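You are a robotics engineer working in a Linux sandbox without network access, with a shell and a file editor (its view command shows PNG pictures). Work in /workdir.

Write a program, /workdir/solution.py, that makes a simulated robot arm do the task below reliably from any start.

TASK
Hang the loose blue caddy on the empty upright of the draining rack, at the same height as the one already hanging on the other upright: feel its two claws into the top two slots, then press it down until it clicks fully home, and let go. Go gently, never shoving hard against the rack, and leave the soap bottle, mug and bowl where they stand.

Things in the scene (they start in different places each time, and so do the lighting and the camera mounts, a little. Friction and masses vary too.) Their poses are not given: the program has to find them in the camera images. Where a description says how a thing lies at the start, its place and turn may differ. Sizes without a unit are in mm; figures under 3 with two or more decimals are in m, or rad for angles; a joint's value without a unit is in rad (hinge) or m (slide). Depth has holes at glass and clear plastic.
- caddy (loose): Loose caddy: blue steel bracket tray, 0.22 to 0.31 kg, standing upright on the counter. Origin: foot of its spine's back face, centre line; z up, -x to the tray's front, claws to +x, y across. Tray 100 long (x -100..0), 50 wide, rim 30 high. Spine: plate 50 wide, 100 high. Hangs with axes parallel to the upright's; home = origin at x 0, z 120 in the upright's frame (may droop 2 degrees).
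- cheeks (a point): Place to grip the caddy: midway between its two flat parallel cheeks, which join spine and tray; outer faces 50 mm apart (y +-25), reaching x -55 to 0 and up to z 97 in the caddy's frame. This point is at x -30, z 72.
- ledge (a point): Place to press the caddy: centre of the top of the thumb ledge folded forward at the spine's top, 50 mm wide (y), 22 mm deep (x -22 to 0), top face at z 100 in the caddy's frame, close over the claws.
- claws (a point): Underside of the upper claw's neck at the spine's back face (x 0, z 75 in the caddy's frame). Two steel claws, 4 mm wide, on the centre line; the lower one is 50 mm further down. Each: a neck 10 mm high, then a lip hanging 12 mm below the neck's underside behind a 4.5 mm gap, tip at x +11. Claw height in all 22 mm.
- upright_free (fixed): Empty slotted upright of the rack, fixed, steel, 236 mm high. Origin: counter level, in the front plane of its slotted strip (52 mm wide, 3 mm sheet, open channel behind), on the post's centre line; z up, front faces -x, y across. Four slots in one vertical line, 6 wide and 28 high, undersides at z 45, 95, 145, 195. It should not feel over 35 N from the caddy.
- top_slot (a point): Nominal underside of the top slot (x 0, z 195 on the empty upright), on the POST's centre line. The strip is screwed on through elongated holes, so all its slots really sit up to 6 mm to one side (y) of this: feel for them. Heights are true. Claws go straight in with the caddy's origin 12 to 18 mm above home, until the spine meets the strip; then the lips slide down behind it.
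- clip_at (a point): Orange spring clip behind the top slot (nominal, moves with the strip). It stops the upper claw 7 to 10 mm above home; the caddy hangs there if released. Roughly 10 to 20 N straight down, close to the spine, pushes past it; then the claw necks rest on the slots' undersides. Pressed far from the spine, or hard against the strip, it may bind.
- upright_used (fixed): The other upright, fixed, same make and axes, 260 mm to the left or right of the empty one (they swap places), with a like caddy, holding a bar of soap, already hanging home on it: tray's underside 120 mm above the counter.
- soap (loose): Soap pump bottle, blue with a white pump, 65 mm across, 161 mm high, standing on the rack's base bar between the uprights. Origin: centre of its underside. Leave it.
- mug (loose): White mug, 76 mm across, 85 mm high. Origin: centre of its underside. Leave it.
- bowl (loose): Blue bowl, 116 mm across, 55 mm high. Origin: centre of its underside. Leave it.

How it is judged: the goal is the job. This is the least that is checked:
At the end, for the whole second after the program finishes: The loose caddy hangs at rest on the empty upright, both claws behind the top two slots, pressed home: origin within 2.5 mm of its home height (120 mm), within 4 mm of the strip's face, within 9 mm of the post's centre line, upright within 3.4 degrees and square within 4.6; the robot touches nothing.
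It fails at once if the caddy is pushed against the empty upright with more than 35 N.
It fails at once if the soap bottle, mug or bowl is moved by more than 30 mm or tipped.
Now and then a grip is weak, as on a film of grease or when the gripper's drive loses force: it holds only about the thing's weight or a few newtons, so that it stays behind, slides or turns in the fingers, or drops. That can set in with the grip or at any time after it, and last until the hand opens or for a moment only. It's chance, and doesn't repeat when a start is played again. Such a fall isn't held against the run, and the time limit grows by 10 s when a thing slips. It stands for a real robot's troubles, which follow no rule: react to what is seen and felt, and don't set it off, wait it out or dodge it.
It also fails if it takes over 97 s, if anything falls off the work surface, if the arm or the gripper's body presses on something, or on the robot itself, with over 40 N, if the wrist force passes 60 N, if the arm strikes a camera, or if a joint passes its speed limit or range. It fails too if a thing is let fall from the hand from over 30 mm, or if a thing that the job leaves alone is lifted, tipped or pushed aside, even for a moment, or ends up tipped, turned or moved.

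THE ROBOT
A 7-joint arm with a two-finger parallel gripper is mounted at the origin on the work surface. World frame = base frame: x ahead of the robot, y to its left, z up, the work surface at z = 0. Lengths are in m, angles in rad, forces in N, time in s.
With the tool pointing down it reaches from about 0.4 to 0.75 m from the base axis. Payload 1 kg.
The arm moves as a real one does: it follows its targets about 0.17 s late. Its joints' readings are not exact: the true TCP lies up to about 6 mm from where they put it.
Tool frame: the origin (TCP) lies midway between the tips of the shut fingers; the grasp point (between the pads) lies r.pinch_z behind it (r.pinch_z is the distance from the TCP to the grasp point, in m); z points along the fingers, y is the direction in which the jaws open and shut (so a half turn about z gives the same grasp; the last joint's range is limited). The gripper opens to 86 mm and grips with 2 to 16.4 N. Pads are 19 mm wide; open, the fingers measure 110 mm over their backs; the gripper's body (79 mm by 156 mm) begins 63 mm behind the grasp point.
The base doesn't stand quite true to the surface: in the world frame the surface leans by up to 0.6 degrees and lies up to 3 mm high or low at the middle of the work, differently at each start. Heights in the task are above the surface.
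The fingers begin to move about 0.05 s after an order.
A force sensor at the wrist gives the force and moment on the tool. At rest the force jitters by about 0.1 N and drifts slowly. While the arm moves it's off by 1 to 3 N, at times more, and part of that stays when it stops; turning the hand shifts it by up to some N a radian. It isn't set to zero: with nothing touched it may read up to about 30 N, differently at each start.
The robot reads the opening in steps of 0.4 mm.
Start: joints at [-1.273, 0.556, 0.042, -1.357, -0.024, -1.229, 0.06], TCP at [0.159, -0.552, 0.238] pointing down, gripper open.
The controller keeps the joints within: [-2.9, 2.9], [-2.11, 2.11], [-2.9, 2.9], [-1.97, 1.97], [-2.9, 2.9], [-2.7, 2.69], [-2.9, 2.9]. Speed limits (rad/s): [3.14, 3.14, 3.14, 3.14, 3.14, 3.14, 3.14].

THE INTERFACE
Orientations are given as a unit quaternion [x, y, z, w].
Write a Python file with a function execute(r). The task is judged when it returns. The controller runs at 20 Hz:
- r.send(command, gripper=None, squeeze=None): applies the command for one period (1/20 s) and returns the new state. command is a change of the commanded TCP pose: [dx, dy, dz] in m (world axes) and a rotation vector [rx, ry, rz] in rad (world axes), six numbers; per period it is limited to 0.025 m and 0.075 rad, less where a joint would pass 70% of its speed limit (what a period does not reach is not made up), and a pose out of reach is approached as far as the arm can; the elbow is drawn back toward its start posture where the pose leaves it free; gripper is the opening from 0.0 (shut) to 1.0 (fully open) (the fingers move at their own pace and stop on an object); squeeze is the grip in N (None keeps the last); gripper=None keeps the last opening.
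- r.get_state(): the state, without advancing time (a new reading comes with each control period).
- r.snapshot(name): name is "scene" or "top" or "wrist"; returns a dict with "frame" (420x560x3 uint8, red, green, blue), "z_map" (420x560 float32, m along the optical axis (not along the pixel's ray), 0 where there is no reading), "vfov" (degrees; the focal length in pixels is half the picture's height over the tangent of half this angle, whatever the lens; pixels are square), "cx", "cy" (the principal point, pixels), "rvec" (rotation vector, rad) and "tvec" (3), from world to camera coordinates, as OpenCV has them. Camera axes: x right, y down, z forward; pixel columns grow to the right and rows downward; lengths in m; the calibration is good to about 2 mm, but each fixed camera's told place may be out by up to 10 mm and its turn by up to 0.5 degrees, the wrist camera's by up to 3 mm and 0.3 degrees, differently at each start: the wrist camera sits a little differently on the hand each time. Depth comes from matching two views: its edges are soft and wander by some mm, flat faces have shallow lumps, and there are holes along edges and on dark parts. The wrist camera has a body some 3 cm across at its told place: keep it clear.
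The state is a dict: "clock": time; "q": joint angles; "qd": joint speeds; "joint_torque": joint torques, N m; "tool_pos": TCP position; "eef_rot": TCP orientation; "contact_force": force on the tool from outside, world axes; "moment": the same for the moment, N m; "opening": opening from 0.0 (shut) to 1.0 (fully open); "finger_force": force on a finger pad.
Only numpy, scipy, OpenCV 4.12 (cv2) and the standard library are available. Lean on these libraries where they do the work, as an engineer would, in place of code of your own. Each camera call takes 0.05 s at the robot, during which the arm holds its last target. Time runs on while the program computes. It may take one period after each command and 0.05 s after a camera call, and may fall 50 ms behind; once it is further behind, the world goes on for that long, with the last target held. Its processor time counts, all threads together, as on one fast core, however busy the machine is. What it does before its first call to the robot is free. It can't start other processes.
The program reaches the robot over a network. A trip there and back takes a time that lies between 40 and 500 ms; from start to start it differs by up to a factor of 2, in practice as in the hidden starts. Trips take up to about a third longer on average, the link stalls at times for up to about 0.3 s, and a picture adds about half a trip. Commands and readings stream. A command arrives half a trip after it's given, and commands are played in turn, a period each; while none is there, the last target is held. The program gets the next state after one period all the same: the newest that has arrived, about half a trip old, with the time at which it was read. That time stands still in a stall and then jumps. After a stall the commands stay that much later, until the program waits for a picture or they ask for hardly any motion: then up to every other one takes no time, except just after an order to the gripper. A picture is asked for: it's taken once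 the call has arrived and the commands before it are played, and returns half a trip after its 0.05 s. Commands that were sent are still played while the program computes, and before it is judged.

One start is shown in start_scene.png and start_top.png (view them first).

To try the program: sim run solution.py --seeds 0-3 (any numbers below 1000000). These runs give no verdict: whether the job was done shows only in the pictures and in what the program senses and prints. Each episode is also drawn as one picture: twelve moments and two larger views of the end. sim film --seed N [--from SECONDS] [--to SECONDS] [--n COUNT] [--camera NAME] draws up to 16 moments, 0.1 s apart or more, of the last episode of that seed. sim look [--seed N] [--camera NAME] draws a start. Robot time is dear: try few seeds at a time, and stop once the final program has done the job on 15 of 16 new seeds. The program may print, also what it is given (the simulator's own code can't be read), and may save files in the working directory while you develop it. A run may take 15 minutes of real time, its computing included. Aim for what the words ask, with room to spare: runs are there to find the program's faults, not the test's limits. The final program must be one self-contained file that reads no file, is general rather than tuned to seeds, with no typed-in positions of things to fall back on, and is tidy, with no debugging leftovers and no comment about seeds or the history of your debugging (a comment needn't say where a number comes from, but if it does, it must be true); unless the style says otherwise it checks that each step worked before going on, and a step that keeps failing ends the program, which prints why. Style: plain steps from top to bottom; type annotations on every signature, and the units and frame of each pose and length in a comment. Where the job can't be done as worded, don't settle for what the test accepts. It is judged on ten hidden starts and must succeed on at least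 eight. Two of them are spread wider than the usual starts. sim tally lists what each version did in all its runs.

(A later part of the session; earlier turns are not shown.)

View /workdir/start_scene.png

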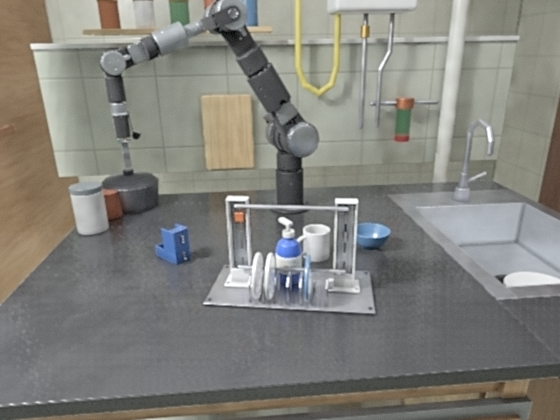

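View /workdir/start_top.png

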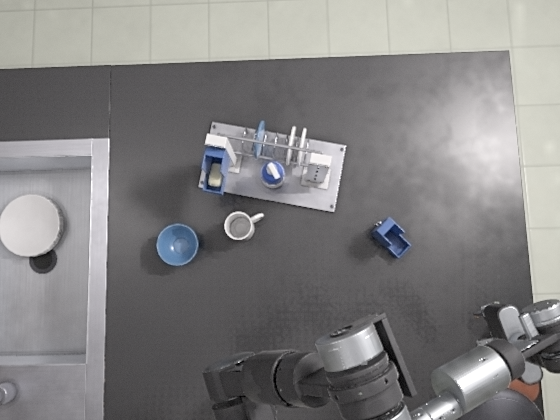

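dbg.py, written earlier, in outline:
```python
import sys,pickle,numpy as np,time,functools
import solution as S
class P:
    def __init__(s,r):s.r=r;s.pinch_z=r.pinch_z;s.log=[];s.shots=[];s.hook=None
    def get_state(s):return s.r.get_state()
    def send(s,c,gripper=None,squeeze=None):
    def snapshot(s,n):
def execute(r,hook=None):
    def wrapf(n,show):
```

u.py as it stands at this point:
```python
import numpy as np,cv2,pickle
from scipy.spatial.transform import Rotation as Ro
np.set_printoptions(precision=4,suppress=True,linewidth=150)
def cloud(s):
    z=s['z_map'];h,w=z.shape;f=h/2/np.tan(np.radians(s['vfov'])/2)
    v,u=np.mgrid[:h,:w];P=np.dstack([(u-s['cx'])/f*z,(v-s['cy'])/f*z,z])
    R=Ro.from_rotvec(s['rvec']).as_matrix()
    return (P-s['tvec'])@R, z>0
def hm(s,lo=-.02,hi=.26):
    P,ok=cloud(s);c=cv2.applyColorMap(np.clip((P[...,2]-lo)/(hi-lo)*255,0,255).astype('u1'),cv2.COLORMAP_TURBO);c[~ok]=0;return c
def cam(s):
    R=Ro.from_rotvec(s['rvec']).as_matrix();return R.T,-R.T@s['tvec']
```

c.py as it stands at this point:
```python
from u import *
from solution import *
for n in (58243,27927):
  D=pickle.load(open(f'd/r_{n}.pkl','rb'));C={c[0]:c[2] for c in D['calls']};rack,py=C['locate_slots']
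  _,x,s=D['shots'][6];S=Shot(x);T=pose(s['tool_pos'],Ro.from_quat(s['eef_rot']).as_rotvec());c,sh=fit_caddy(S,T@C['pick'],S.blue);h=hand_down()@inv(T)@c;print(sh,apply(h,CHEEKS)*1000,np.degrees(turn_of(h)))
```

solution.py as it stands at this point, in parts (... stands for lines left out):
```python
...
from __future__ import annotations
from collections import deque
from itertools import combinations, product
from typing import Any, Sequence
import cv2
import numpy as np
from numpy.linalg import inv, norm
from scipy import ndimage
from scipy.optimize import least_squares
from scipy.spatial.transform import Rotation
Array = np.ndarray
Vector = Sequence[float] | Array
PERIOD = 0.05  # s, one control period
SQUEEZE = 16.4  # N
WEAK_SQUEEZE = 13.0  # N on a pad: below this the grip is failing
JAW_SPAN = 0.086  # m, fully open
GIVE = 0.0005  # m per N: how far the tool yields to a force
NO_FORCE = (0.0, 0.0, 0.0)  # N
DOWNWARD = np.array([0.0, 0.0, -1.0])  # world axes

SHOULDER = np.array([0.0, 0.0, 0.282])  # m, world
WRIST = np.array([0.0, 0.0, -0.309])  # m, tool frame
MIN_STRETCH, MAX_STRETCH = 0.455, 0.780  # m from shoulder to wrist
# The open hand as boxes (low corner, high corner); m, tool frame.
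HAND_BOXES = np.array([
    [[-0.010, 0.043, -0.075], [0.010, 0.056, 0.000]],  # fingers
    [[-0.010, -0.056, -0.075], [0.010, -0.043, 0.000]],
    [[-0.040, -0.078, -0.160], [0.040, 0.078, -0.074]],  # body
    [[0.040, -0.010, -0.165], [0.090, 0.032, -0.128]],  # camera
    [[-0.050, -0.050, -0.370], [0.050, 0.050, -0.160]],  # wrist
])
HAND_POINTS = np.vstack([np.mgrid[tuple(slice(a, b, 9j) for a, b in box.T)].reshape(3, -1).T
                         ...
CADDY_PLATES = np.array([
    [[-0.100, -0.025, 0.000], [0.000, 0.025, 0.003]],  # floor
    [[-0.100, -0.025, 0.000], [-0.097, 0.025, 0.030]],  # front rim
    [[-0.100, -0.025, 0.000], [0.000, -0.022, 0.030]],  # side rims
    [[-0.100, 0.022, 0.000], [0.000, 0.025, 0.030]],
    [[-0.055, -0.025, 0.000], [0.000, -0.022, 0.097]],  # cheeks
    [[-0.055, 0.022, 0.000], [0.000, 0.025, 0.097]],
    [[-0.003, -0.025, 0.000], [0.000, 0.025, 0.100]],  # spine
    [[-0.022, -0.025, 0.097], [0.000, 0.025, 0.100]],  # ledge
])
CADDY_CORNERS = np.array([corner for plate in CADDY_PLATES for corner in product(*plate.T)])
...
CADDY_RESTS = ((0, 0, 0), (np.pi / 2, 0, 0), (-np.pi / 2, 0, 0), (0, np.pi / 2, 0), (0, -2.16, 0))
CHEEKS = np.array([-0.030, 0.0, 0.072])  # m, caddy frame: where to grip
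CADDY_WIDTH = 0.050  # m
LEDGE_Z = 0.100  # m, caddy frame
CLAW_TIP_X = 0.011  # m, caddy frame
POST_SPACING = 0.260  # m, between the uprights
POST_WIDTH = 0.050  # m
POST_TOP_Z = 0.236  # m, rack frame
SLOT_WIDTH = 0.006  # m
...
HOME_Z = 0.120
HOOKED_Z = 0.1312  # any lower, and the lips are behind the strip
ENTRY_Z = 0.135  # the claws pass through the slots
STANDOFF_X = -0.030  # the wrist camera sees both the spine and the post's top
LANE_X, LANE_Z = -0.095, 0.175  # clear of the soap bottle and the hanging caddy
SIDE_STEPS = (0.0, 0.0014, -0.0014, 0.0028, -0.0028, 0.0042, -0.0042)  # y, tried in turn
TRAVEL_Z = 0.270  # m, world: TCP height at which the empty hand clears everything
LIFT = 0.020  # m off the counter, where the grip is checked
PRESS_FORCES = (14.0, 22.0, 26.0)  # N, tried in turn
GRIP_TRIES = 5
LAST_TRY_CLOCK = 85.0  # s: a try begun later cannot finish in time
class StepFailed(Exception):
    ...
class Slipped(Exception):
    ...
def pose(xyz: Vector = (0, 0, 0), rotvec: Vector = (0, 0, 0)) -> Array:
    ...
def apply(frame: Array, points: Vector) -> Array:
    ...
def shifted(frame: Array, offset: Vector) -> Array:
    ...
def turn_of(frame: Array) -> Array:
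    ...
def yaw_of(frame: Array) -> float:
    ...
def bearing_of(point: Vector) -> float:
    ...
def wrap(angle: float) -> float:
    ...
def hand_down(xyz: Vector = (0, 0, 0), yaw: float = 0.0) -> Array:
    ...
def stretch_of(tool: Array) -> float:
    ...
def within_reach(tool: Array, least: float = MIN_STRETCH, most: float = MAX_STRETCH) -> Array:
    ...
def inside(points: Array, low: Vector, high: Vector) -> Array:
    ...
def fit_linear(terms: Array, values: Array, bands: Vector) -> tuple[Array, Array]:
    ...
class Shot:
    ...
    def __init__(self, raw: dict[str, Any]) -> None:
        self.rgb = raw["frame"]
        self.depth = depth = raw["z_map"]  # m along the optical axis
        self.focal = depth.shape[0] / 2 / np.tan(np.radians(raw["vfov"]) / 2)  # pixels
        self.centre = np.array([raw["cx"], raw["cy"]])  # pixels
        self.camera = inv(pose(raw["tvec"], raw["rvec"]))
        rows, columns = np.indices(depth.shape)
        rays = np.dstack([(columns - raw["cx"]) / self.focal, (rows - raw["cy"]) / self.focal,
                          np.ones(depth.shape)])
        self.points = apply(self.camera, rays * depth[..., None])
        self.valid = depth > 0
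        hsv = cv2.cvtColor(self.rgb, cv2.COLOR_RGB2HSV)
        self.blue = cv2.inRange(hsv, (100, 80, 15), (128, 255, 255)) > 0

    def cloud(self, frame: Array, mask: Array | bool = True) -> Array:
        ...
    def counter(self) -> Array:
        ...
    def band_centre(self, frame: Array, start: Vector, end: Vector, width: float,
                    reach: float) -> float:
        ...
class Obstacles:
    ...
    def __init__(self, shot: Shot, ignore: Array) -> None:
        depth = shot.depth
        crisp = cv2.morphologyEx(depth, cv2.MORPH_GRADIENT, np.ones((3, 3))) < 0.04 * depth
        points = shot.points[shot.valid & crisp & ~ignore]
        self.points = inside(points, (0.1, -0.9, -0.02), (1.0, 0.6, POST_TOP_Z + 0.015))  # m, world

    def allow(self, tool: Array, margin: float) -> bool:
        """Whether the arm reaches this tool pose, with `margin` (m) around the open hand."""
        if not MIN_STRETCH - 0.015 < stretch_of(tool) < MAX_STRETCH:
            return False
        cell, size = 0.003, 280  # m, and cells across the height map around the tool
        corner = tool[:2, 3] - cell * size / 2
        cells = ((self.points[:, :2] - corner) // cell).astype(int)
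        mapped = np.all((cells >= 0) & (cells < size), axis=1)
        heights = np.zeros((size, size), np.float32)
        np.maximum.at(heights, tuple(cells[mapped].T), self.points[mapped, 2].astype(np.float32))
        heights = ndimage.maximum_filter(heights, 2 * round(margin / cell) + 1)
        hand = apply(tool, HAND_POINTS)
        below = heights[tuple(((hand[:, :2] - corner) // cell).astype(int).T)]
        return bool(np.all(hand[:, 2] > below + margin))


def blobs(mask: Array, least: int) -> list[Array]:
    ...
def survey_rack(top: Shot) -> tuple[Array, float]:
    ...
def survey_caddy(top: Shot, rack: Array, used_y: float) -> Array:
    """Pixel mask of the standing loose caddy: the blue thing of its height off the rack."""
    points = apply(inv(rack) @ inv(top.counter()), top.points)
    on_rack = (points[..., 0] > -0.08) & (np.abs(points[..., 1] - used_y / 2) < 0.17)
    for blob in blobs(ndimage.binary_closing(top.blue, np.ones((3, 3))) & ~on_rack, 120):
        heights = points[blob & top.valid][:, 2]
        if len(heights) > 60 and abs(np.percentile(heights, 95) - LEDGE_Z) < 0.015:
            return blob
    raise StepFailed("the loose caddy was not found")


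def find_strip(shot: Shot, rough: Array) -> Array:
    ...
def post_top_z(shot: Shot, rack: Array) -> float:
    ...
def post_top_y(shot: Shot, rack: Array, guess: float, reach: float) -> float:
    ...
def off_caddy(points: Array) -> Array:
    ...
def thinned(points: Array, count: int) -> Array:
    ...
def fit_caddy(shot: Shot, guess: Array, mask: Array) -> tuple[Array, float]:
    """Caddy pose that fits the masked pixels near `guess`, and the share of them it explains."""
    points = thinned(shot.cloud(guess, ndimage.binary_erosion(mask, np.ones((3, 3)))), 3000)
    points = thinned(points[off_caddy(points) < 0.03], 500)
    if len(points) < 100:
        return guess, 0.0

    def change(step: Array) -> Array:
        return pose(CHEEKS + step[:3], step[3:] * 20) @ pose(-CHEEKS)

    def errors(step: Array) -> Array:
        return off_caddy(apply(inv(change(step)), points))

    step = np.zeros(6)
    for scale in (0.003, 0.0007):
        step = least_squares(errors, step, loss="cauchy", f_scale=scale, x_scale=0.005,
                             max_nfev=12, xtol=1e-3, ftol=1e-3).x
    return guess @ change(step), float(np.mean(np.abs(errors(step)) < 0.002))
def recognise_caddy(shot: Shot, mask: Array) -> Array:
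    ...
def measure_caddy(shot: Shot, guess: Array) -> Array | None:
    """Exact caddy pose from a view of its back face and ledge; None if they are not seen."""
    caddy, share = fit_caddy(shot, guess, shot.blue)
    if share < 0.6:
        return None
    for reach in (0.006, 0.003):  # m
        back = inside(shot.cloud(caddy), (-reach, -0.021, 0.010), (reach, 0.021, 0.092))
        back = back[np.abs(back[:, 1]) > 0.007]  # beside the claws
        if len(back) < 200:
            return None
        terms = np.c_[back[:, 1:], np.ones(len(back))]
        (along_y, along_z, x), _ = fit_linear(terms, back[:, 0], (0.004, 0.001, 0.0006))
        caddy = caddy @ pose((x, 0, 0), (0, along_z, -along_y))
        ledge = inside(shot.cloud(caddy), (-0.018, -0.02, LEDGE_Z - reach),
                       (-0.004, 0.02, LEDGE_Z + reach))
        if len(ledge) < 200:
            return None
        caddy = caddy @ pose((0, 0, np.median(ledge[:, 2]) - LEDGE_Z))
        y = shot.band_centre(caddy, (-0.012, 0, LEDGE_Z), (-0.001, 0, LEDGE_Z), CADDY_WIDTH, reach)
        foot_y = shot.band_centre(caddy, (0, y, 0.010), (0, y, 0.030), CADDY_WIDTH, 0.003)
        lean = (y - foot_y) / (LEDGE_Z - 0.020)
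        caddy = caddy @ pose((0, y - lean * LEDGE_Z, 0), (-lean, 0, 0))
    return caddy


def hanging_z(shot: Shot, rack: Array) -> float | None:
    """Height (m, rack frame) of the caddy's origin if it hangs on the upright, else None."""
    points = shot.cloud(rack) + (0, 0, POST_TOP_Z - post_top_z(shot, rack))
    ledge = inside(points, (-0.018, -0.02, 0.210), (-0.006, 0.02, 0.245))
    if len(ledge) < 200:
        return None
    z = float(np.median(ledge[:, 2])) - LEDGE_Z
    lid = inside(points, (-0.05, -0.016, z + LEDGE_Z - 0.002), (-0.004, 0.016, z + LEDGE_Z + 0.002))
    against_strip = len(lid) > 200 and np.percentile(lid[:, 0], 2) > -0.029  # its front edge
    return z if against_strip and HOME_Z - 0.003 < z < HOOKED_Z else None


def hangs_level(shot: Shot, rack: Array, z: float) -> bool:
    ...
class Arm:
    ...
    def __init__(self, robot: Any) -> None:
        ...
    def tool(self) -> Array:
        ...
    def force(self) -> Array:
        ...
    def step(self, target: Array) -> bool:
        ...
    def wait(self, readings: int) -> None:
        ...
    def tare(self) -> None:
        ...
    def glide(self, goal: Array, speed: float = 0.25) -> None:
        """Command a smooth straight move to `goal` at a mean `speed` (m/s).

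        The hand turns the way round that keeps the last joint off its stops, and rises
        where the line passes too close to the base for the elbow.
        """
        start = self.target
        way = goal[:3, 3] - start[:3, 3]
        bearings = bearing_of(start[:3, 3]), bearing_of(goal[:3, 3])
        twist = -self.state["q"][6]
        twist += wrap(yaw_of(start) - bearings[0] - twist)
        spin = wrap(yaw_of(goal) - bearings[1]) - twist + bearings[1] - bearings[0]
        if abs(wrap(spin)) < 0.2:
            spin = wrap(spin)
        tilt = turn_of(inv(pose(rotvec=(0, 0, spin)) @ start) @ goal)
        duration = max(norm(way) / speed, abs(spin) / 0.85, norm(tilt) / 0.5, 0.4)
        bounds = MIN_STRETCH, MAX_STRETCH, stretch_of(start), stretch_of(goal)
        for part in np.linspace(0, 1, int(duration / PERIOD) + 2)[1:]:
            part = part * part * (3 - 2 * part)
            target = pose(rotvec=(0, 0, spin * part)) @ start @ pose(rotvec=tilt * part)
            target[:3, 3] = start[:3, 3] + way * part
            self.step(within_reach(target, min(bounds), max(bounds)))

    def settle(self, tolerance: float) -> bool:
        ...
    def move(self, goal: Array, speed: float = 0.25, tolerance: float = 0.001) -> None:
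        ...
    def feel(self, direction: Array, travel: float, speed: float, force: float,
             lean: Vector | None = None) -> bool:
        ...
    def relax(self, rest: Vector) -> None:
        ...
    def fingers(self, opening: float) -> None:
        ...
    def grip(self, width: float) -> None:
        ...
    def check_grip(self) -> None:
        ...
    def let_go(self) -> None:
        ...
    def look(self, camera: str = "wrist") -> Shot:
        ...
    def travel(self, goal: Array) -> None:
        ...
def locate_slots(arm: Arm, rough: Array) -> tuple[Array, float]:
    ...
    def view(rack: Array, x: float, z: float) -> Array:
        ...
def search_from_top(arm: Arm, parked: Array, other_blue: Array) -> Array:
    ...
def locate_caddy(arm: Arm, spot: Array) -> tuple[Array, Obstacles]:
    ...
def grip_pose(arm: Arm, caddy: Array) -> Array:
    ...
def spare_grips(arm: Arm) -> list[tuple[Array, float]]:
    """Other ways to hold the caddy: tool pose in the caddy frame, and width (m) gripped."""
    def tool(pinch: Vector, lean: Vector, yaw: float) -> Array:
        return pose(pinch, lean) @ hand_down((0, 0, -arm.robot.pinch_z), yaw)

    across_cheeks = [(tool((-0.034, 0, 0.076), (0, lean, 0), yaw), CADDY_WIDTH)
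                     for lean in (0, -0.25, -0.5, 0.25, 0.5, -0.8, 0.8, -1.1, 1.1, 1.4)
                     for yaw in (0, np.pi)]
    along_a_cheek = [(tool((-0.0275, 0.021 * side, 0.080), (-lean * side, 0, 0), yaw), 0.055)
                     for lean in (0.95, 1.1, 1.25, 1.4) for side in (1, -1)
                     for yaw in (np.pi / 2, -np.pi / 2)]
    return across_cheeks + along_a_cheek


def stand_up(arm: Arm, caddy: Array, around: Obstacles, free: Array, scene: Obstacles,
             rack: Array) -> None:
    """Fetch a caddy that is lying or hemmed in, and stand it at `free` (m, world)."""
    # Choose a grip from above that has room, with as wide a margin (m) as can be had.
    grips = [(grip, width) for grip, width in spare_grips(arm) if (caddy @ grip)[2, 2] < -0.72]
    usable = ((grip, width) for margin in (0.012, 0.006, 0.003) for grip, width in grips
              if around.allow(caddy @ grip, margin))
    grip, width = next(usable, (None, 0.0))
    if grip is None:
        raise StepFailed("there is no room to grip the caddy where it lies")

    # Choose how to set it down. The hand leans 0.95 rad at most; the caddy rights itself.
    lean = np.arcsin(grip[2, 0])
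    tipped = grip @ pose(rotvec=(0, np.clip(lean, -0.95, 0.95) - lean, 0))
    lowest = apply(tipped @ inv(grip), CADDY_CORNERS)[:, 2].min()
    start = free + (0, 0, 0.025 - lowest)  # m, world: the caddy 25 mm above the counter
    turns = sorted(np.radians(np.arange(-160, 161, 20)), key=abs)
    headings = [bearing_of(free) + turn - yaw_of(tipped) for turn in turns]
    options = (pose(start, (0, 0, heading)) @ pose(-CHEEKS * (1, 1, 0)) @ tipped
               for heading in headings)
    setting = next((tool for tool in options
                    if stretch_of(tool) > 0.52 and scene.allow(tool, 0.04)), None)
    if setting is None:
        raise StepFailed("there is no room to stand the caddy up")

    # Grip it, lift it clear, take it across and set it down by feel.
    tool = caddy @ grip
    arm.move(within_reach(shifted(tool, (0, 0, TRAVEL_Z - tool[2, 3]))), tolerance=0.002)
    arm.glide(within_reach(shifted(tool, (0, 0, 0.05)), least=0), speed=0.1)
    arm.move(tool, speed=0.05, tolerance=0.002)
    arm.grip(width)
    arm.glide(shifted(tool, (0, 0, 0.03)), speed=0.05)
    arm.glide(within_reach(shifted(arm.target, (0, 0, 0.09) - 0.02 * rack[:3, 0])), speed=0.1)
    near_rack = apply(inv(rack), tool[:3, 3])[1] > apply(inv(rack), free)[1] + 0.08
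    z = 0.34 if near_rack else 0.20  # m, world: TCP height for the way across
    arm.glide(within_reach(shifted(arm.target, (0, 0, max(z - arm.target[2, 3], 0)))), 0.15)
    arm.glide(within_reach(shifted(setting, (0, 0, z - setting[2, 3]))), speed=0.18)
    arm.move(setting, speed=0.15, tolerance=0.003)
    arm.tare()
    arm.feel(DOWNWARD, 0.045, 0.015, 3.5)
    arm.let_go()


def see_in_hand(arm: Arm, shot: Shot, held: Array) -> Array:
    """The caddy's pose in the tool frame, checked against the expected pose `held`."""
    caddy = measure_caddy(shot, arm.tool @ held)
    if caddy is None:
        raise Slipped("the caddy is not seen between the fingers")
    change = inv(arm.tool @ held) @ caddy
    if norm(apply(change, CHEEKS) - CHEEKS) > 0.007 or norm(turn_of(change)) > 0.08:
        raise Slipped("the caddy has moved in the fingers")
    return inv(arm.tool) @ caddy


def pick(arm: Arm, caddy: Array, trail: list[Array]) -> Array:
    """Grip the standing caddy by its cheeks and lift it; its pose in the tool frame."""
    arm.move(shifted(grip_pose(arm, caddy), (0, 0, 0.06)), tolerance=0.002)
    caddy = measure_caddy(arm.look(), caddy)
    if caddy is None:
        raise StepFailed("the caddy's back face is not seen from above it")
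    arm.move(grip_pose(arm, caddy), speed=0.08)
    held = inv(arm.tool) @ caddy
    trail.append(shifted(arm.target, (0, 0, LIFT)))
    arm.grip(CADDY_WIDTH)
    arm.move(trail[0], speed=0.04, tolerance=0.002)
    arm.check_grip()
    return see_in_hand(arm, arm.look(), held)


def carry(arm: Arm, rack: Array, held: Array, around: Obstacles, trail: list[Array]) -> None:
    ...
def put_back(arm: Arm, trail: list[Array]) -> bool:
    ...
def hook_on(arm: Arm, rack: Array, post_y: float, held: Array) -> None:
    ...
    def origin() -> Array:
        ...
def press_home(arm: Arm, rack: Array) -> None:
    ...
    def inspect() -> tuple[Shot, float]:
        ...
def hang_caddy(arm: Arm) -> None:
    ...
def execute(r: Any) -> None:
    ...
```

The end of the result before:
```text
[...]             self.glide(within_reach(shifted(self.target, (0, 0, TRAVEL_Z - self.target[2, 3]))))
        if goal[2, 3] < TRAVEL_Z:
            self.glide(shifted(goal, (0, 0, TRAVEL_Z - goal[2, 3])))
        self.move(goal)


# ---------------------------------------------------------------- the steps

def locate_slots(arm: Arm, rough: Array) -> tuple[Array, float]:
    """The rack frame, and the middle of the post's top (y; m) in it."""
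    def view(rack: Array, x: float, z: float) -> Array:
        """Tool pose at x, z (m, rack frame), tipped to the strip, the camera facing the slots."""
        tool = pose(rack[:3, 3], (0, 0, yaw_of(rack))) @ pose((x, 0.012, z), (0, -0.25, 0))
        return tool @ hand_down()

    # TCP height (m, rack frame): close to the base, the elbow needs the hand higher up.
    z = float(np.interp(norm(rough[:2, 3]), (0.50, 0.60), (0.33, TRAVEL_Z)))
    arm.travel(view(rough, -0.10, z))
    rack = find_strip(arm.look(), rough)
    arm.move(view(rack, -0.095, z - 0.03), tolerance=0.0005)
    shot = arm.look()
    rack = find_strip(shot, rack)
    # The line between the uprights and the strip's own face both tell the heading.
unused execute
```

```bash
cd /workdir; python3 - <<'E'
s=open('solution.py').read()
def sub(a,b):
    global s
    assert a in s,a
    s=s.replace(a,b)
sub('''    if len(ledge) < 200:
        return None
    z = float''','''    if len(ledge) < 800:  # more than a claw's top could cover
        return None
    z = float''')
sub('''        twist = -self.state["q"][6]
''','''        twist = -self.state["q"][6]  # rad: the hand's heading less its bearing, not wrapped
''')
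sub('''    def change(step: Array) -> Array:
''','''    def change(step: Array) -> Array:
        """Pose (caddy frame) for a shift (m) and a turn about the cheeks (m at 50 mm out)."""
''')
sub('''    def errors(step: Array) -> Array:
''','''    def errors(step: Array) -> Array:
        """Distances (m) of the points from the caddy after that change."""
''')
sub('''lean: Vector, yaw: float) -> Array:
''','''lean: Vector, yaw: float) -> Array:
        """Tool pose (caddy frame) pinching at `pinch` (m), leaning and turned so (rad)."""
''')
sub('''    lid = inside(points, (-0.05, -0.016, z + LEDGE_Z - 0.002), (-0.004, 0.016, z + LEDGE_Z + 0.002))
''','''    lid = inside(points, (-0.05, -0.016, z + LEDGE_Z - 0.002), (-0.004, 0.016, z + LEDGE_Z + 0.002))
''')
open('solution.py','w').write(s)
E
sim run solution.py --seeds 100-103; sim run solution.py --seeds 104-107
```

```text
seed 100: ran (1.59 s, 0.07 s of it while the program computed)
  peaks (forces smoothed over 0.04 s; joint_speed as a share of its limit): {'wrist_N': 0.18, 'joint_speed': 0.0}
  printed:
    Stopped: the loose caddy was not found.
seed 101: ran (41.02 s, 0.4 s of it while the program computed)
  peaks (forces smoothed over 0.04 s; joint_speed as a share of its limit): {'wrist_N': 15.65, 'joint_speed': 0.31}
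  printed:
    Pressed with 14 N: -0.4 mm from home.
    The caddy hangs home.
seed 102: ran (47.48 s, 0.46 s of it while the program computed)
  peaks (forces smoothed over 0.04 s; joint_speed as a share of its limit): {'wrist_N': 17.56, 'joint_speed': 0.4}
  printed:
    Pressed with 14 N: -0.4 mm from home.
    The caddy hangs home.
seed 103: ran (41.96 s, 0.28 s of it while the program computed)
  peaks (forces smoothed over 0.04 s; joint_speed as a share of its limit): {'wrist_N': 16.78, 'joint_speed': 0.36}
  printed:
    Pressed with 14 N: -0.4 mm from home.
    The caddy hangs home.
seed 100 drawn, picture: /workdir/pics/film_39_100.png
seed 101 drawn, picture: /workdir/pics/film_39_101.png
seed 102 drawn, picture: /workdir/pics/film_39_102.png
seed 103 drawn, picture: /workdir/pics/film_39_103.png
4 run
seed 104: ran (38.72 s, 0.77 s of it while the program computed)
  peaks (forces smoothed over 0.04 s; joint_speed as a share of its limit): {'wrist_N': 16.24, 'joint_speed': 0.31}
  printed:
    Pressed with 14 N: -0.5 mm from home.
    The caddy hangs home.
seed 105: ran (44.73 s, 1.15 s of it while the program computed)
  peaks (forces smoothed over 0.04 s; joint_speed as a share of its limit): {'wrist_N': 16.16, 'joint_speed': 0.36}
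  printed:
    Pressed with 14 N: -0.6 mm from home.
    The caddy hangs home.
seed 106: ran (45.09 s, 1.48 s of it while the program computed)
  peaks (forces smoothed over 0.04 s; joint_speed as a share of its limit): {'wrist_N': 15.86, 'joint_speed': 0.37}
  printed:
    The caddy is lying or hemmed in: standing it on the free counter.
    Looking again: there is no room to grip the caddy where it lies.
    Pressed with 14 N: -0.6 mm from home.
    The caddy hangs home.
seed 107: ran (44.48 s, 1.18 s of it while the program computed)
  peaks (forces smoothed over 0.04 s; joint_speed as a share of its limit): {'wrist_N': 18.36, 'joint_speed': 0.38}
  printed:
    Pressed with 14 N: -0.5 mm from home.
    The caddy hangs home.
seed 104 drawn, picture: /workdir/pics/film_43_104.png
seed 105 drawn, picture: /workdir/pics/film_43_105.png
seed 106 drawn, picture: /workdir/pics/film_43_106.png
seed 107 drawn, picture: /workdir/pics/film_43_107.png
4 run
```

```bash
cd /workdir; mkdir -p t; cat > topgrab.py <<'E'
import pickle,os
def execute(r):
    s=r.snapshot('top');n=int(s['frame'].sum()%1000000);print('id',n);pickle.dump(s,open('/workdir/t/%d.pkl'%n,'wb'))
E
cat > half.py <<'E'
import sys
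sys.path.insert(0,'/workdir')
import dbg
class End(Exception):pass
def execute(r):
    def hook(p,g,q):
        if p.stage=='pick':raise End
        return g,q
    try:dbg.execute(r,hook)
    except End:pass
E
sim run topgrab.py --seeds 100 | grep id; sim run half.py --seeds 106; sim run topgrab.py --seeds 200-239 | grep -c id
cat > c.py <<'E'
from u import *
from solution import *
import glob,os
ims=[]
for f in sorted(glob.glob('t/*.pkl'),key=os.path.getmtime):
    S=Shot(pickle.load(open(f,'rb')))
    try:
        r,uy=survey_rack(S);m=survey_caddy(S,r,uy);sp=np.median(S.points[m&S.valid],0)
        print(f,np.round(r[:2,3],2),'r %.2f yaw %.2f'%(norm(r[:2,3]),yaw_of(r)),uy,'caddy',np.round(sp[:2],2),'r %.2f'%norm(sp[:2]),np.round(apply(inv(r),sp)[:2],2),m.sum())
    except StepFailed as e:
        print(f,e);ims.append(np.hstack([S.rgb[...,::-1],np.dstack([S.blue*255]*3).astype('u1'),hm(pickle.load(open(f,'rb')))]))
cv2.imwrite('m.png',np.vstack(ims))
E
python3 c.py
```

View /workdir/m.png

```text
    id 789052
seed 106: ran (10.8 s, 0.18 s of it while the program computed)
  peaks (forces smoothed over 0.04 s; joint_speed as a share of its limit): {'wrist_N': 1.95, 'joint_speed': 0.36}
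  printed:
      [6.8] locate_slots done (array([ 0.613, -0.134,  0.002]), -0.028, 0.0041)
      [9.5] locate_caddy done (array([ 0.508, -0.321, -0.   ]), 2.29, array([-0.01, -0.02,  1.  ]))
      [9.5] pick raised End()
    id 25852
seed 106 drawn, picture: /workdir/pics/film_45_106.png
1 run
40
t/789052.pkl the loose caddy was not found
t/167644.pkl [ 0.58 -0.06] r 0.58 yaw -0.15 0.26 caddy [ 0.5  -0.24] r 0.56 [-0.05 -0.19] 690
t/938264.pkl [ 0.59 -0.08] r 0.60 yaw 0.04 0.26 caddy [ 0.44 -0.31] r 0.54 [-0.17 -0.23] 692
t/333570.pkl [ 0.57 -0.02] r 0.57 yaw -0.12 0.26 caddy [ 0.48 -0.23] r 0.53 [-0.06 -0.22] 735
t/524798.pkl [0.66 0.15] r 0.68 yaw 0.08 -0.26 caddy [ 0.61 -0.3 ] r 0.68 [-0.1  -0.45] 804
t/573570.pkl [0.64 0.28] r 0.70 yaw -0.07 -0.26 caddy [ 0.53 -0.33] r 0.63 [-0.06 -0.62] 723
t/706998.pkl [ 0.63 -0.07] r 0.64 yaw -0.15 0.26 caddy [ 0.56 -0.23] r 0.61 [-0.05 -0.16] 761
t/326397.pkl [ 0.62 -0.03] r 0.62 yaw -0.12 0.26 caddy [ 0.44 -0.26] r 0.51 [-0.16 -0.25] 718
t/341449.pkl [0.6  0.21] r 0.63 yaw 0.05 -0.26 caddy [ 0.5  -0.26] r 0.56 [-0.12 -0.47] 763
t/866653.pkl [0.69 0.12] r 0.70 yaw 0.03 -0.26 caddy [ 0.45 -0.31] r 0.55 [-0.25 -0.42] 702
t/972675.pkl [0.54 0.23] r 0.59 yaw -0.22 -0.26 caddy [ 0.44 -0.39] r 0.59 [ 0.03 -0.63] 601
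t/454142.pkl the loose caddy was not found
t/109504.pkl [0.67 0.02] r 0.67 yaw 0.05 0.26 caddy [ 0.56 -0.15] r 0.58 [-0.12 -0.16] 644
t/498162.pkl [0.6  0.03] r 0.60 yaw 0.13 -0.26 caddy [ 0.45 -0.34] r 0.56 [-0.2  -0.35] 715
t/808674.pkl [0.64 0.02] r 0.64 yaw -0.04 0.26 caddy [ 0.49 -0.23] r 0.54 [-0.14 -0.25] 629
t/325071.pkl [0.59 0.06] r 0.59 yaw 0.17 -0.26 caddy [ 0.38 -0.24] r 0.45 [-0.25 -0.26] 716
t/534614.pkl [ 0.61 -0.21] r 0.64 yaw 0.14 0.26 caddy [ 0.42 -0.37] r 0.56 [-0.21 -0.13] 433
t/930134.pkl [0.61 0.15] r 0.62 yaw 0.07 -0.26 caddy [ 0.56 -0.3 ] r 0.63 [-0.08 -0.44] 613
t/165911.pkl [0.63 0.1 ] r 0.63 yaw 0.08 -0.26 caddy [ 0.33 -0.27] r 0.43 [-0.32 -0.35] 762
t/611538.pkl [0.62 0.18] r 0.65 yaw 0.06 -0.26 caddy [ 0.51 -0.46] r 0.69 [-0.14 -0.64] 796
t/219433.pkl [0.62 0.11] r 0.62 yaw 0.19 -0.26 caddy [ 0.52 -0.26] r 0.58 [-0.17 -0.34] 274
t/769092.pkl [0.59 0.05] r 0.59 yaw 0.18 -0.26 caddy [ 0.47 -0.37] r 0.60 [-0.19 -0.39] 714
t/95368.pkl [ 0.59 -0.03] r 0.59 yaw 0.08 0.26 caddy [ 0.44 -0.45] r 0.63 [-0.18 -0.4 ] 852
t/285973.pkl [ 0.71 -0.05] r 0.71 yaw 0.19 0.26 caddy [ 0.59 -0.21] r 0.63 [-0.15 -0.14] 705
t/354934.pkl [0.58 0.06] r 0.58 yaw -0.08 -0.26 caddy [ 0.35 -0.23] r 0.42 [-0.2  -0.31] 770
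t/444159.pkl [0.51 0.01] r 0.51 yaw -0.18 0.26 caddy [ 0.4  -0.43] r 0.58 [-0.04 -0.45] 864
t/542437.pkl [ 0.63 -0.02] r 0.63 yaw -0.13 0.26 caddy [ 0.45 -0.24] r 0.51 [-0.15 -0.24] 537
t/268326.pkl [0.66 0.01] r 0.66 yaw 0.15 0.26 caddy [ 0.55 -0.37] r 0.66 [-0.17 -0.36] 777
t/391198.pkl [0.64 0.1 ] r 0.65 yaw -0.07 -0.26 caddy [ 0.53 -0.39] r 0.66 [-0.08 -0.5 ] 826
t/646166.pkl [ 0.62 -0.2 ] r 0.65 yaw -0.11 0.26 caddy [ 0.43 -0.38] r 0.57 [-0.17 -0.2 ] 763
t/79117.pkl [ 0.62 -0.01] r 0.62 yaw -0.08 0.26 caddy [ 0.51 -0.33] r 0.60 [-0.09 -0.32] 711
t/528061.pkl [0.47 0.23] r 0.52 yaw 0.23 -0.26 caddy [ 0.45 -0.32] r 0.55 [-0.14 -0.53] 749
t/156156.pkl [0.61 0.23] r 0.65 yaw -0.04 -0.26 caddy [ 0.54 -0.32] r 0.62 [-0.05 -0.55] 591
t/550148.pkl [ 0.59 -0.11] r 0.60 yaw -0.11 0.26 caddy [ 0.49 -0.33] r 0.59 [-0.08 -0.23] 635
t/659990.pkl [0.59 0.27] r 0.65 yaw -0.09 -0.26 caddy [ 0.56 -0.25] r 0.61 [ 0.01 -0.52] 761
t/523536.pkl [ 0.58 -0.15] r 0.59 yaw -0.03 0.26 caddy [ 0.42 -0.39] r 0.58 [-0.15 -0.25] 804
t/847851.pkl [0.61 0.05] r 0.61 yaw -0.16 -0.26 caddy [ 0.41 -0.27] r 0.49 [-0.15 -0.35] 708
t/118282.pkl [ 0.63 -0.21] r 0.67 yaw 0.11 0.26 caddy [ 0.47 -0.45] r 0.65 [-0.19 -0.21] 810
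t/510245.pkl [ 0.58 -0.09] r 0.59 yaw 0.04 0.26 caddy [ 0.51 -0.31] r 0.59 [-0.08 -0.21] 828
t/908302.pkl [ 0.67 -0.14] r 0.69 yaw 0.11 0.26 caddy [ 0.52 -0.31] r 0.61 [-0.17 -0.15] 759
t/594443.pkl [ 0.58 -0.13] r 0.59 yaw -0.04 0.26 caddy [ 0.43 -0.4 ] r 0.59 [-0.13 -0.28] 867
```

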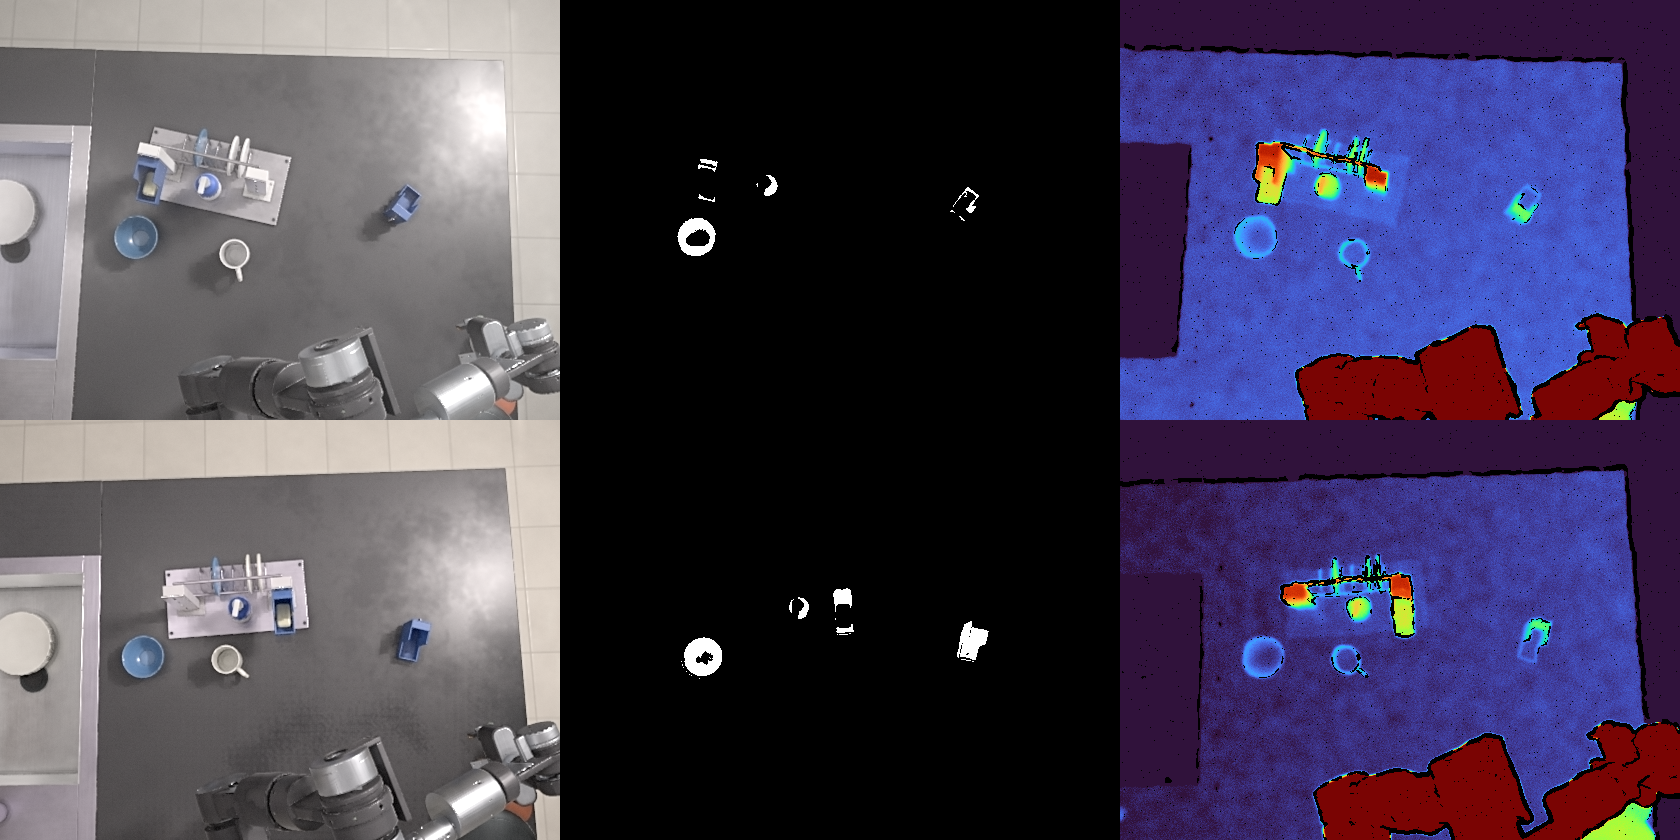

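```bash
cd /workdir; cat > c.py <<'E'
from u import *
from solution import *
import glob,os
R=[]
for f in sorted(glob.glob('t/*.pkl'),key=os.path.getmtime):
    S=Shot(pickle.load(open(f,'rb')));P=apply(inv(S.counter()),S.points);hsv=cv2.cvtColor(S.rgb,cv2.COLOR_RGB2HSV);r,uy=survey_rack(S);Q=apply(inv(r),P)
    reg=S.valid&(P[...,0]>.3)&(P[...,0]<.7)&(P[...,1]>-.53)&(Q[...,1]<min(0,uy)-.09)&(P[...,1]<-.1)
    cad=reg&(P[...,2]>.06)&(P[...,2]<.12);cad=ndimage.binary_erosion(cad);ct=reg&~ndimage.binary_dilation(P[...,2]>.015,iterations=12)
    if cad.sum()<10:continue
    R.append((*np.percentile(hsv[cad][:,1],[20,50]),np.median(hsv[cad][:,0]),np.percentile(P[cad][:,2],90)*1000,np.percentile(hsv[ct][:,1],99.5)))
R=np.array(R);print(np.percentile(R,[0,5,50,95,100],axis=0))
for f in sorted(glob.glob('d/r_*.pkl')):
    D=pickle.load(open(f,'rb'));_,x,s=D['shots'][3]
    if s['tool_pos'][2]<.26:continue
    S=Shot(x);hsv=cv2.cvtColor(S.rgb,cv2.COLOR_RGB2HSV);c=[c[2] for c in D['calls'] if c[0]=='locate_caddy'][0]
    ar=c[1].points;c=c[0];L=apply(inv(c),S.points);m=S.valid&(np.abs(off_caddy(L.reshape(-1,3))).reshape(S.valid.shape)<.002)&(L[...,2]>.02)
    near=ar[(norm(ar[:,:2]-s['tool_pos'][:2],axis=1)<.09)&(ar[:,2]>.02)]
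    print(f,'S',np.percentile(hsv[m][:,1],[10,30,50]),'counter',np.percentile(hsv[S.valid&(abs(L[...,2])<.004)][:,1],[50,95]),'phantom',len(near),np.round(near[:4,2],3),'share %.2f'%fit_caddy(S,c,S.blue)[1],np.round(c[2,:2],3))
E
python3 c.py
```

```text
[[ 65.      73.     110.      90.9015   6.    ]
 [ 72.4     76.4    110.      97.8648   7.    ]
 [ 87.3     94.75   111.     100.8253   9.    ]
 [ 97.15   104.15   112.     102.9501  12.2925]
 [ 98.2    139.     112.     103.4989  15.    ]]
d/r_16872.pkl S [ 65.  85. 102.] counter [2. 5.] phantom 0 [] share 0.97 [-0.006 -0.016]
d/r_25852.pkl S [58. 73. 82.] counter [2. 5.] phantom 0 [] share 0.97 [-0.005 -0.015]
d/r_27077.pkl S [73. 87. 92.] counter [ 6. 12.] phantom 0 [] share 0.97 [-0.012 -0.02 ]
d/r_27927.pkl S [ 76.  92. 102.] counter [ 7. 14.] phantom 0 [] share 0.96 [-0.002 -0.01 ]
d/r_35469.pkl S [72. 81. 84.] counter [ 4. 16.] phantom 0 [] share 0.97 [-0.025  0.027]
d/r_39785.pkl S [69. 81. 91.] counter [3. 7.] phantom 0 [] share 0.96 [-0.013 -0.021]
d/r_41187.pkl S [73. 84. 94.] counter [ 2. 15.] phantom 0 [] share 0.96 [ 0.001 -0.011]
d/r_50082.pkl S [67. 86. 94.] counter [3. 9.] phantom 0 [] share 0.93 [0.006 0.011]
d/r_58243.pkl S [75.  89.3 97. ] counter [ 4. 19.] phantom 0 [] share 0.97 [-0.035 -0.01 ]
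d/r_69643.pkl S [76. 87. 96.] counter [ 2. 13.] phantom 0 [] share 0.93 [-0.006 -0.004]
d/r_98958.pkl S [ 59.  81. 100.] counter [2. 4.] phantom 0 [] share 0.96 [0.008 0.002]
```

```bash
cd /workdir; python3 - <<'E'
s=open('solution.py').read()
def sub(a,b):
    global s
    assert a in s,a
    s=s.replace(a,b)
sub("(100, 80, 15)","(98, 40, 15)")
sub("abs(np.percentile(heights, 95) - LEDGE_Z) < 0.015","abs(np.percentile(heights, 95) - LEDGE_Z) < 0.028")
sub('''        points = shot.points[shot.valid & crisp & ~ignore]
        self.points = inside(points, (0.1, -0.9, -0.02), (1.0, 0.6, POST_TOP_Z + 0.015))  # m, world
''','''        robot = shot.valid & (shot.points[..., 2] > POST_TOP_Z + 0.02)  # nothing else is so high
        solid = shot.valid & crisp & ~ignore & ~ndimage.binary_dilation(robot, iterations=5)
        self.points = shot.points[ndimage.binary_opening(solid, np.ones((2, 2)))]  # m, world
''')
sub("if not MIN_STRETCH - 0.015 < stretch_of(tool)","if not TIGHT_STRETCH < stretch_of(tool)")
sub("# The open hand as","TIGHT_STRETCH = 0.390  # m: still reached, with the elbow swung aside\n# The open hand as")
sub('''    usable = ((grip, width) for margin''','''    grips.sort(key=lambda option: stretch_of(caddy @ option[0]) < MIN_STRETCH)
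    usable = ((grip, width) for margin''')
open('solution.py','w').write(s)
E
cat > c.py <<'E'
from u import *
from solution import *
import glob,os
n=[]
for f in sorted(glob.glob('t/*.pkl'),key=os.path.getmtime):
    S=Shot(pickle.load(open(f,'rb')));r,uy=survey_rack(S);m=survey_caddy(S,r,uy);P=apply(inv(S.counter()),S.points[m&S.valid]);sp=np.median(P,0)
    Q=S.cloud(r@pose((0,0,S.counter()[2,3])));n.append((m.sum(),np.percentile(P[:,2],95)*1000,norm(sp[:2])*1000,len(inside(Q,(-.1,-.03,.12),(-.04,.03,.23))),len(inside(Q,(-.1,uy-.03,.12),(-.04,uy+.03,.23)))))
print(np.percentile(n,[0,50,100],axis=0))
class A:
    class robot:pinch_z=.0115
    target=hand_down()
    def travel(s,g):pass
    def look(s):return s.shot
for f in sorted(glob.glob('d/r_*.pkl')):
    D=pickle.load(open(f,'rb'));out=[f]
    for c in D['calls']:
        _,x,s=D['shots'][c[1]];S=Shot(x);T=pose(s['tool_pos'],Ro.from_quat(s['eef_rot']).as_rotvec())
        if c[0]=='locate_caddy':
            g=c[2][0] if isinstance(c[2],tuple) else c[2];a=A();a.shot=S
            try:
                k,ar=locate_caddy(a,s['tool_pos']);e=inv(g)@k;out+=['L(%.0fmm %.0fd up%.3f %s)'%(norm(apply(e,CHEEKS)-CHEEKS)*1000,np.degrees(norm(turn_of(e))),k[2,2],ar.allow(grip_pose(a,k),.006) if s['tool_pos'][2]>.26 else '-')]
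                if c[1]+1<len(D['shots']) and k[2,2]>.99 and D['shots'][c[1]+1][2]['tool_pos'][2]<.15:
                    S2=Shot(D['shots'][c[1]+1][1]);e=inv(k)@measure_caddy(S2,k);out+=['H(%.2f %.0f)'%(fit_caddy(S2,k,S2.blue)[1],np.degrees(norm(turn_of(e))))]
            except StepFailed as e:out+=[e]
        if c[0]=='see_in_hand':
            g=T@c[2];e=inv(g)@measure_caddy(S,g);out+=['I(%.2f %.1f)'%(fit_caddy(S,g,S.blue)[1],abs(apply(e,[[.011,0,.08],[.011,0,.02]])[:,1]).max()*1000)]
    print(*out)
E
python3 c.py
```

```text
[[ 790.       93.4527  416.3447    0.      333.    ]
 [ 989.       97.2301  584.3856    0.      460.    ]
 [1115.      100.6688  693.1373    0.      568.    ]]
d/r_10495.pkl L(0mm 2d up1.000 -) H(0.95 1) I(0.84 0.0) I(0.81 0.1)
d/r_16872.pkl L(1mm 2d up1.000 True) H(0.95 1) I(0.82 0.1) L(46mm 167d up0.002 True) L(0mm 0d up1.000 True) H(0.94 1) I(0.80 0.1) I(0.84 0.0)
d/r_25852.pkl L(0mm 0d up1.000 True)
d/r_27077.pkl L(0mm 0d up1.000 True) H(0.96 0) I(0.82 0.1) L(2mm 2d up1.000 False) L(0mm 0d up1.000 True) H(0.95 0) I(0.82 0.1) I(0.82 0.1)
d/r_27927.pkl L(0mm 0d up1.000 True) H(0.95 1) I(0.82 0.0) L(5mm 4d up-0.035 True) L(1mm 3d up1.000 True) H(0.95 1) I(0.82 0.0) I(0.82 0.0)
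d/r_35469.pkl L(1mm 4d up1.000 True) H(0.93 1) I(0.84 0.1) the caddy's pose cannot be made out
d/r_38477.pkl L(0mm 0d up1.000 -) H(0.96 1) I(0.84 0.1) I(0.83 0.0)
d/r_39785.pkl L(1mm 0d up1.000 True) H(0.96 1) L(1mm 5d up1.000 True) H(0.95 0) I(0.86 0.1) I(0.80 0.0) I(0.81 0.0)
d/r_41187.pkl L(3mm 0d up1.000 True) H(0.94 1) I(0.86 0.0) I(0.86 0.0)
d/r_44123.pkl L(0mm 0d up1.000 -) H(0.95 1) L(0mm 1d up1.000 -) H(0.97 0) I(0.85 0.0) I(0.92 0.0)
d/r_45979.pkl L(1mm 1d up1.000 -) H(0.94 1) I(0.84 0.0) L(2mm 2d up0.996 -)
d/r_50082.pkl L(0mm 0d up1.000 True) H(0.94 1) I(0.83 0.1) L(0mm 0d up1.000 True) H(0.94 1) I(0.82 0.1) I(0.85 0.4)
d/r_58243.pkl L(4mm 4d up1.000 True) H(0.91 2) I(0.81 0.1)
d/r_59884.pkl L(0mm 1d up1.000 -) H(0.94 1) I(0.82 0.0) I(0.85 0.0)
d/r_6386.pkl L(0mm 0d up1.000 -) H(0.93 1) I(0.83 0.1) I(0.84 0.1)
d/r_69643.pkl L(2mm 0d up1.000 True) H(0.91 1) I(0.80 0.2) L(1mm 2d up0.002 True) L(1mm 0d up1.000 True) H(0.92 0) I(0.80 0.0) I(0.83 0.0)
d/r_72821.pkl L(0mm 0d up1.000 -) H(0.94 0) I(0.82 0.2) I(0.82 0.1)
d/r_83103.pkl L(1mm 2d up0.999 -) H(0.95 2) L(0mm 1d up1.000 -) H(0.93 1) I(0.81 0.1) I(0.84 0.1)
d/r_91492.pkl L(2mm 0d up1.000 -) H(0.92 1) I(0.85 0.0) I(0.84 0.0)
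d/r_98958.pkl L(2mm 4d up1.000 True) H(0.96 1) I(0.88 0.0) L(2mm 3d up0.016 True) L(0mm 0d up1.000 True) H(0.95 1) I(0.85 0.0) I(0.90 0.1)
```

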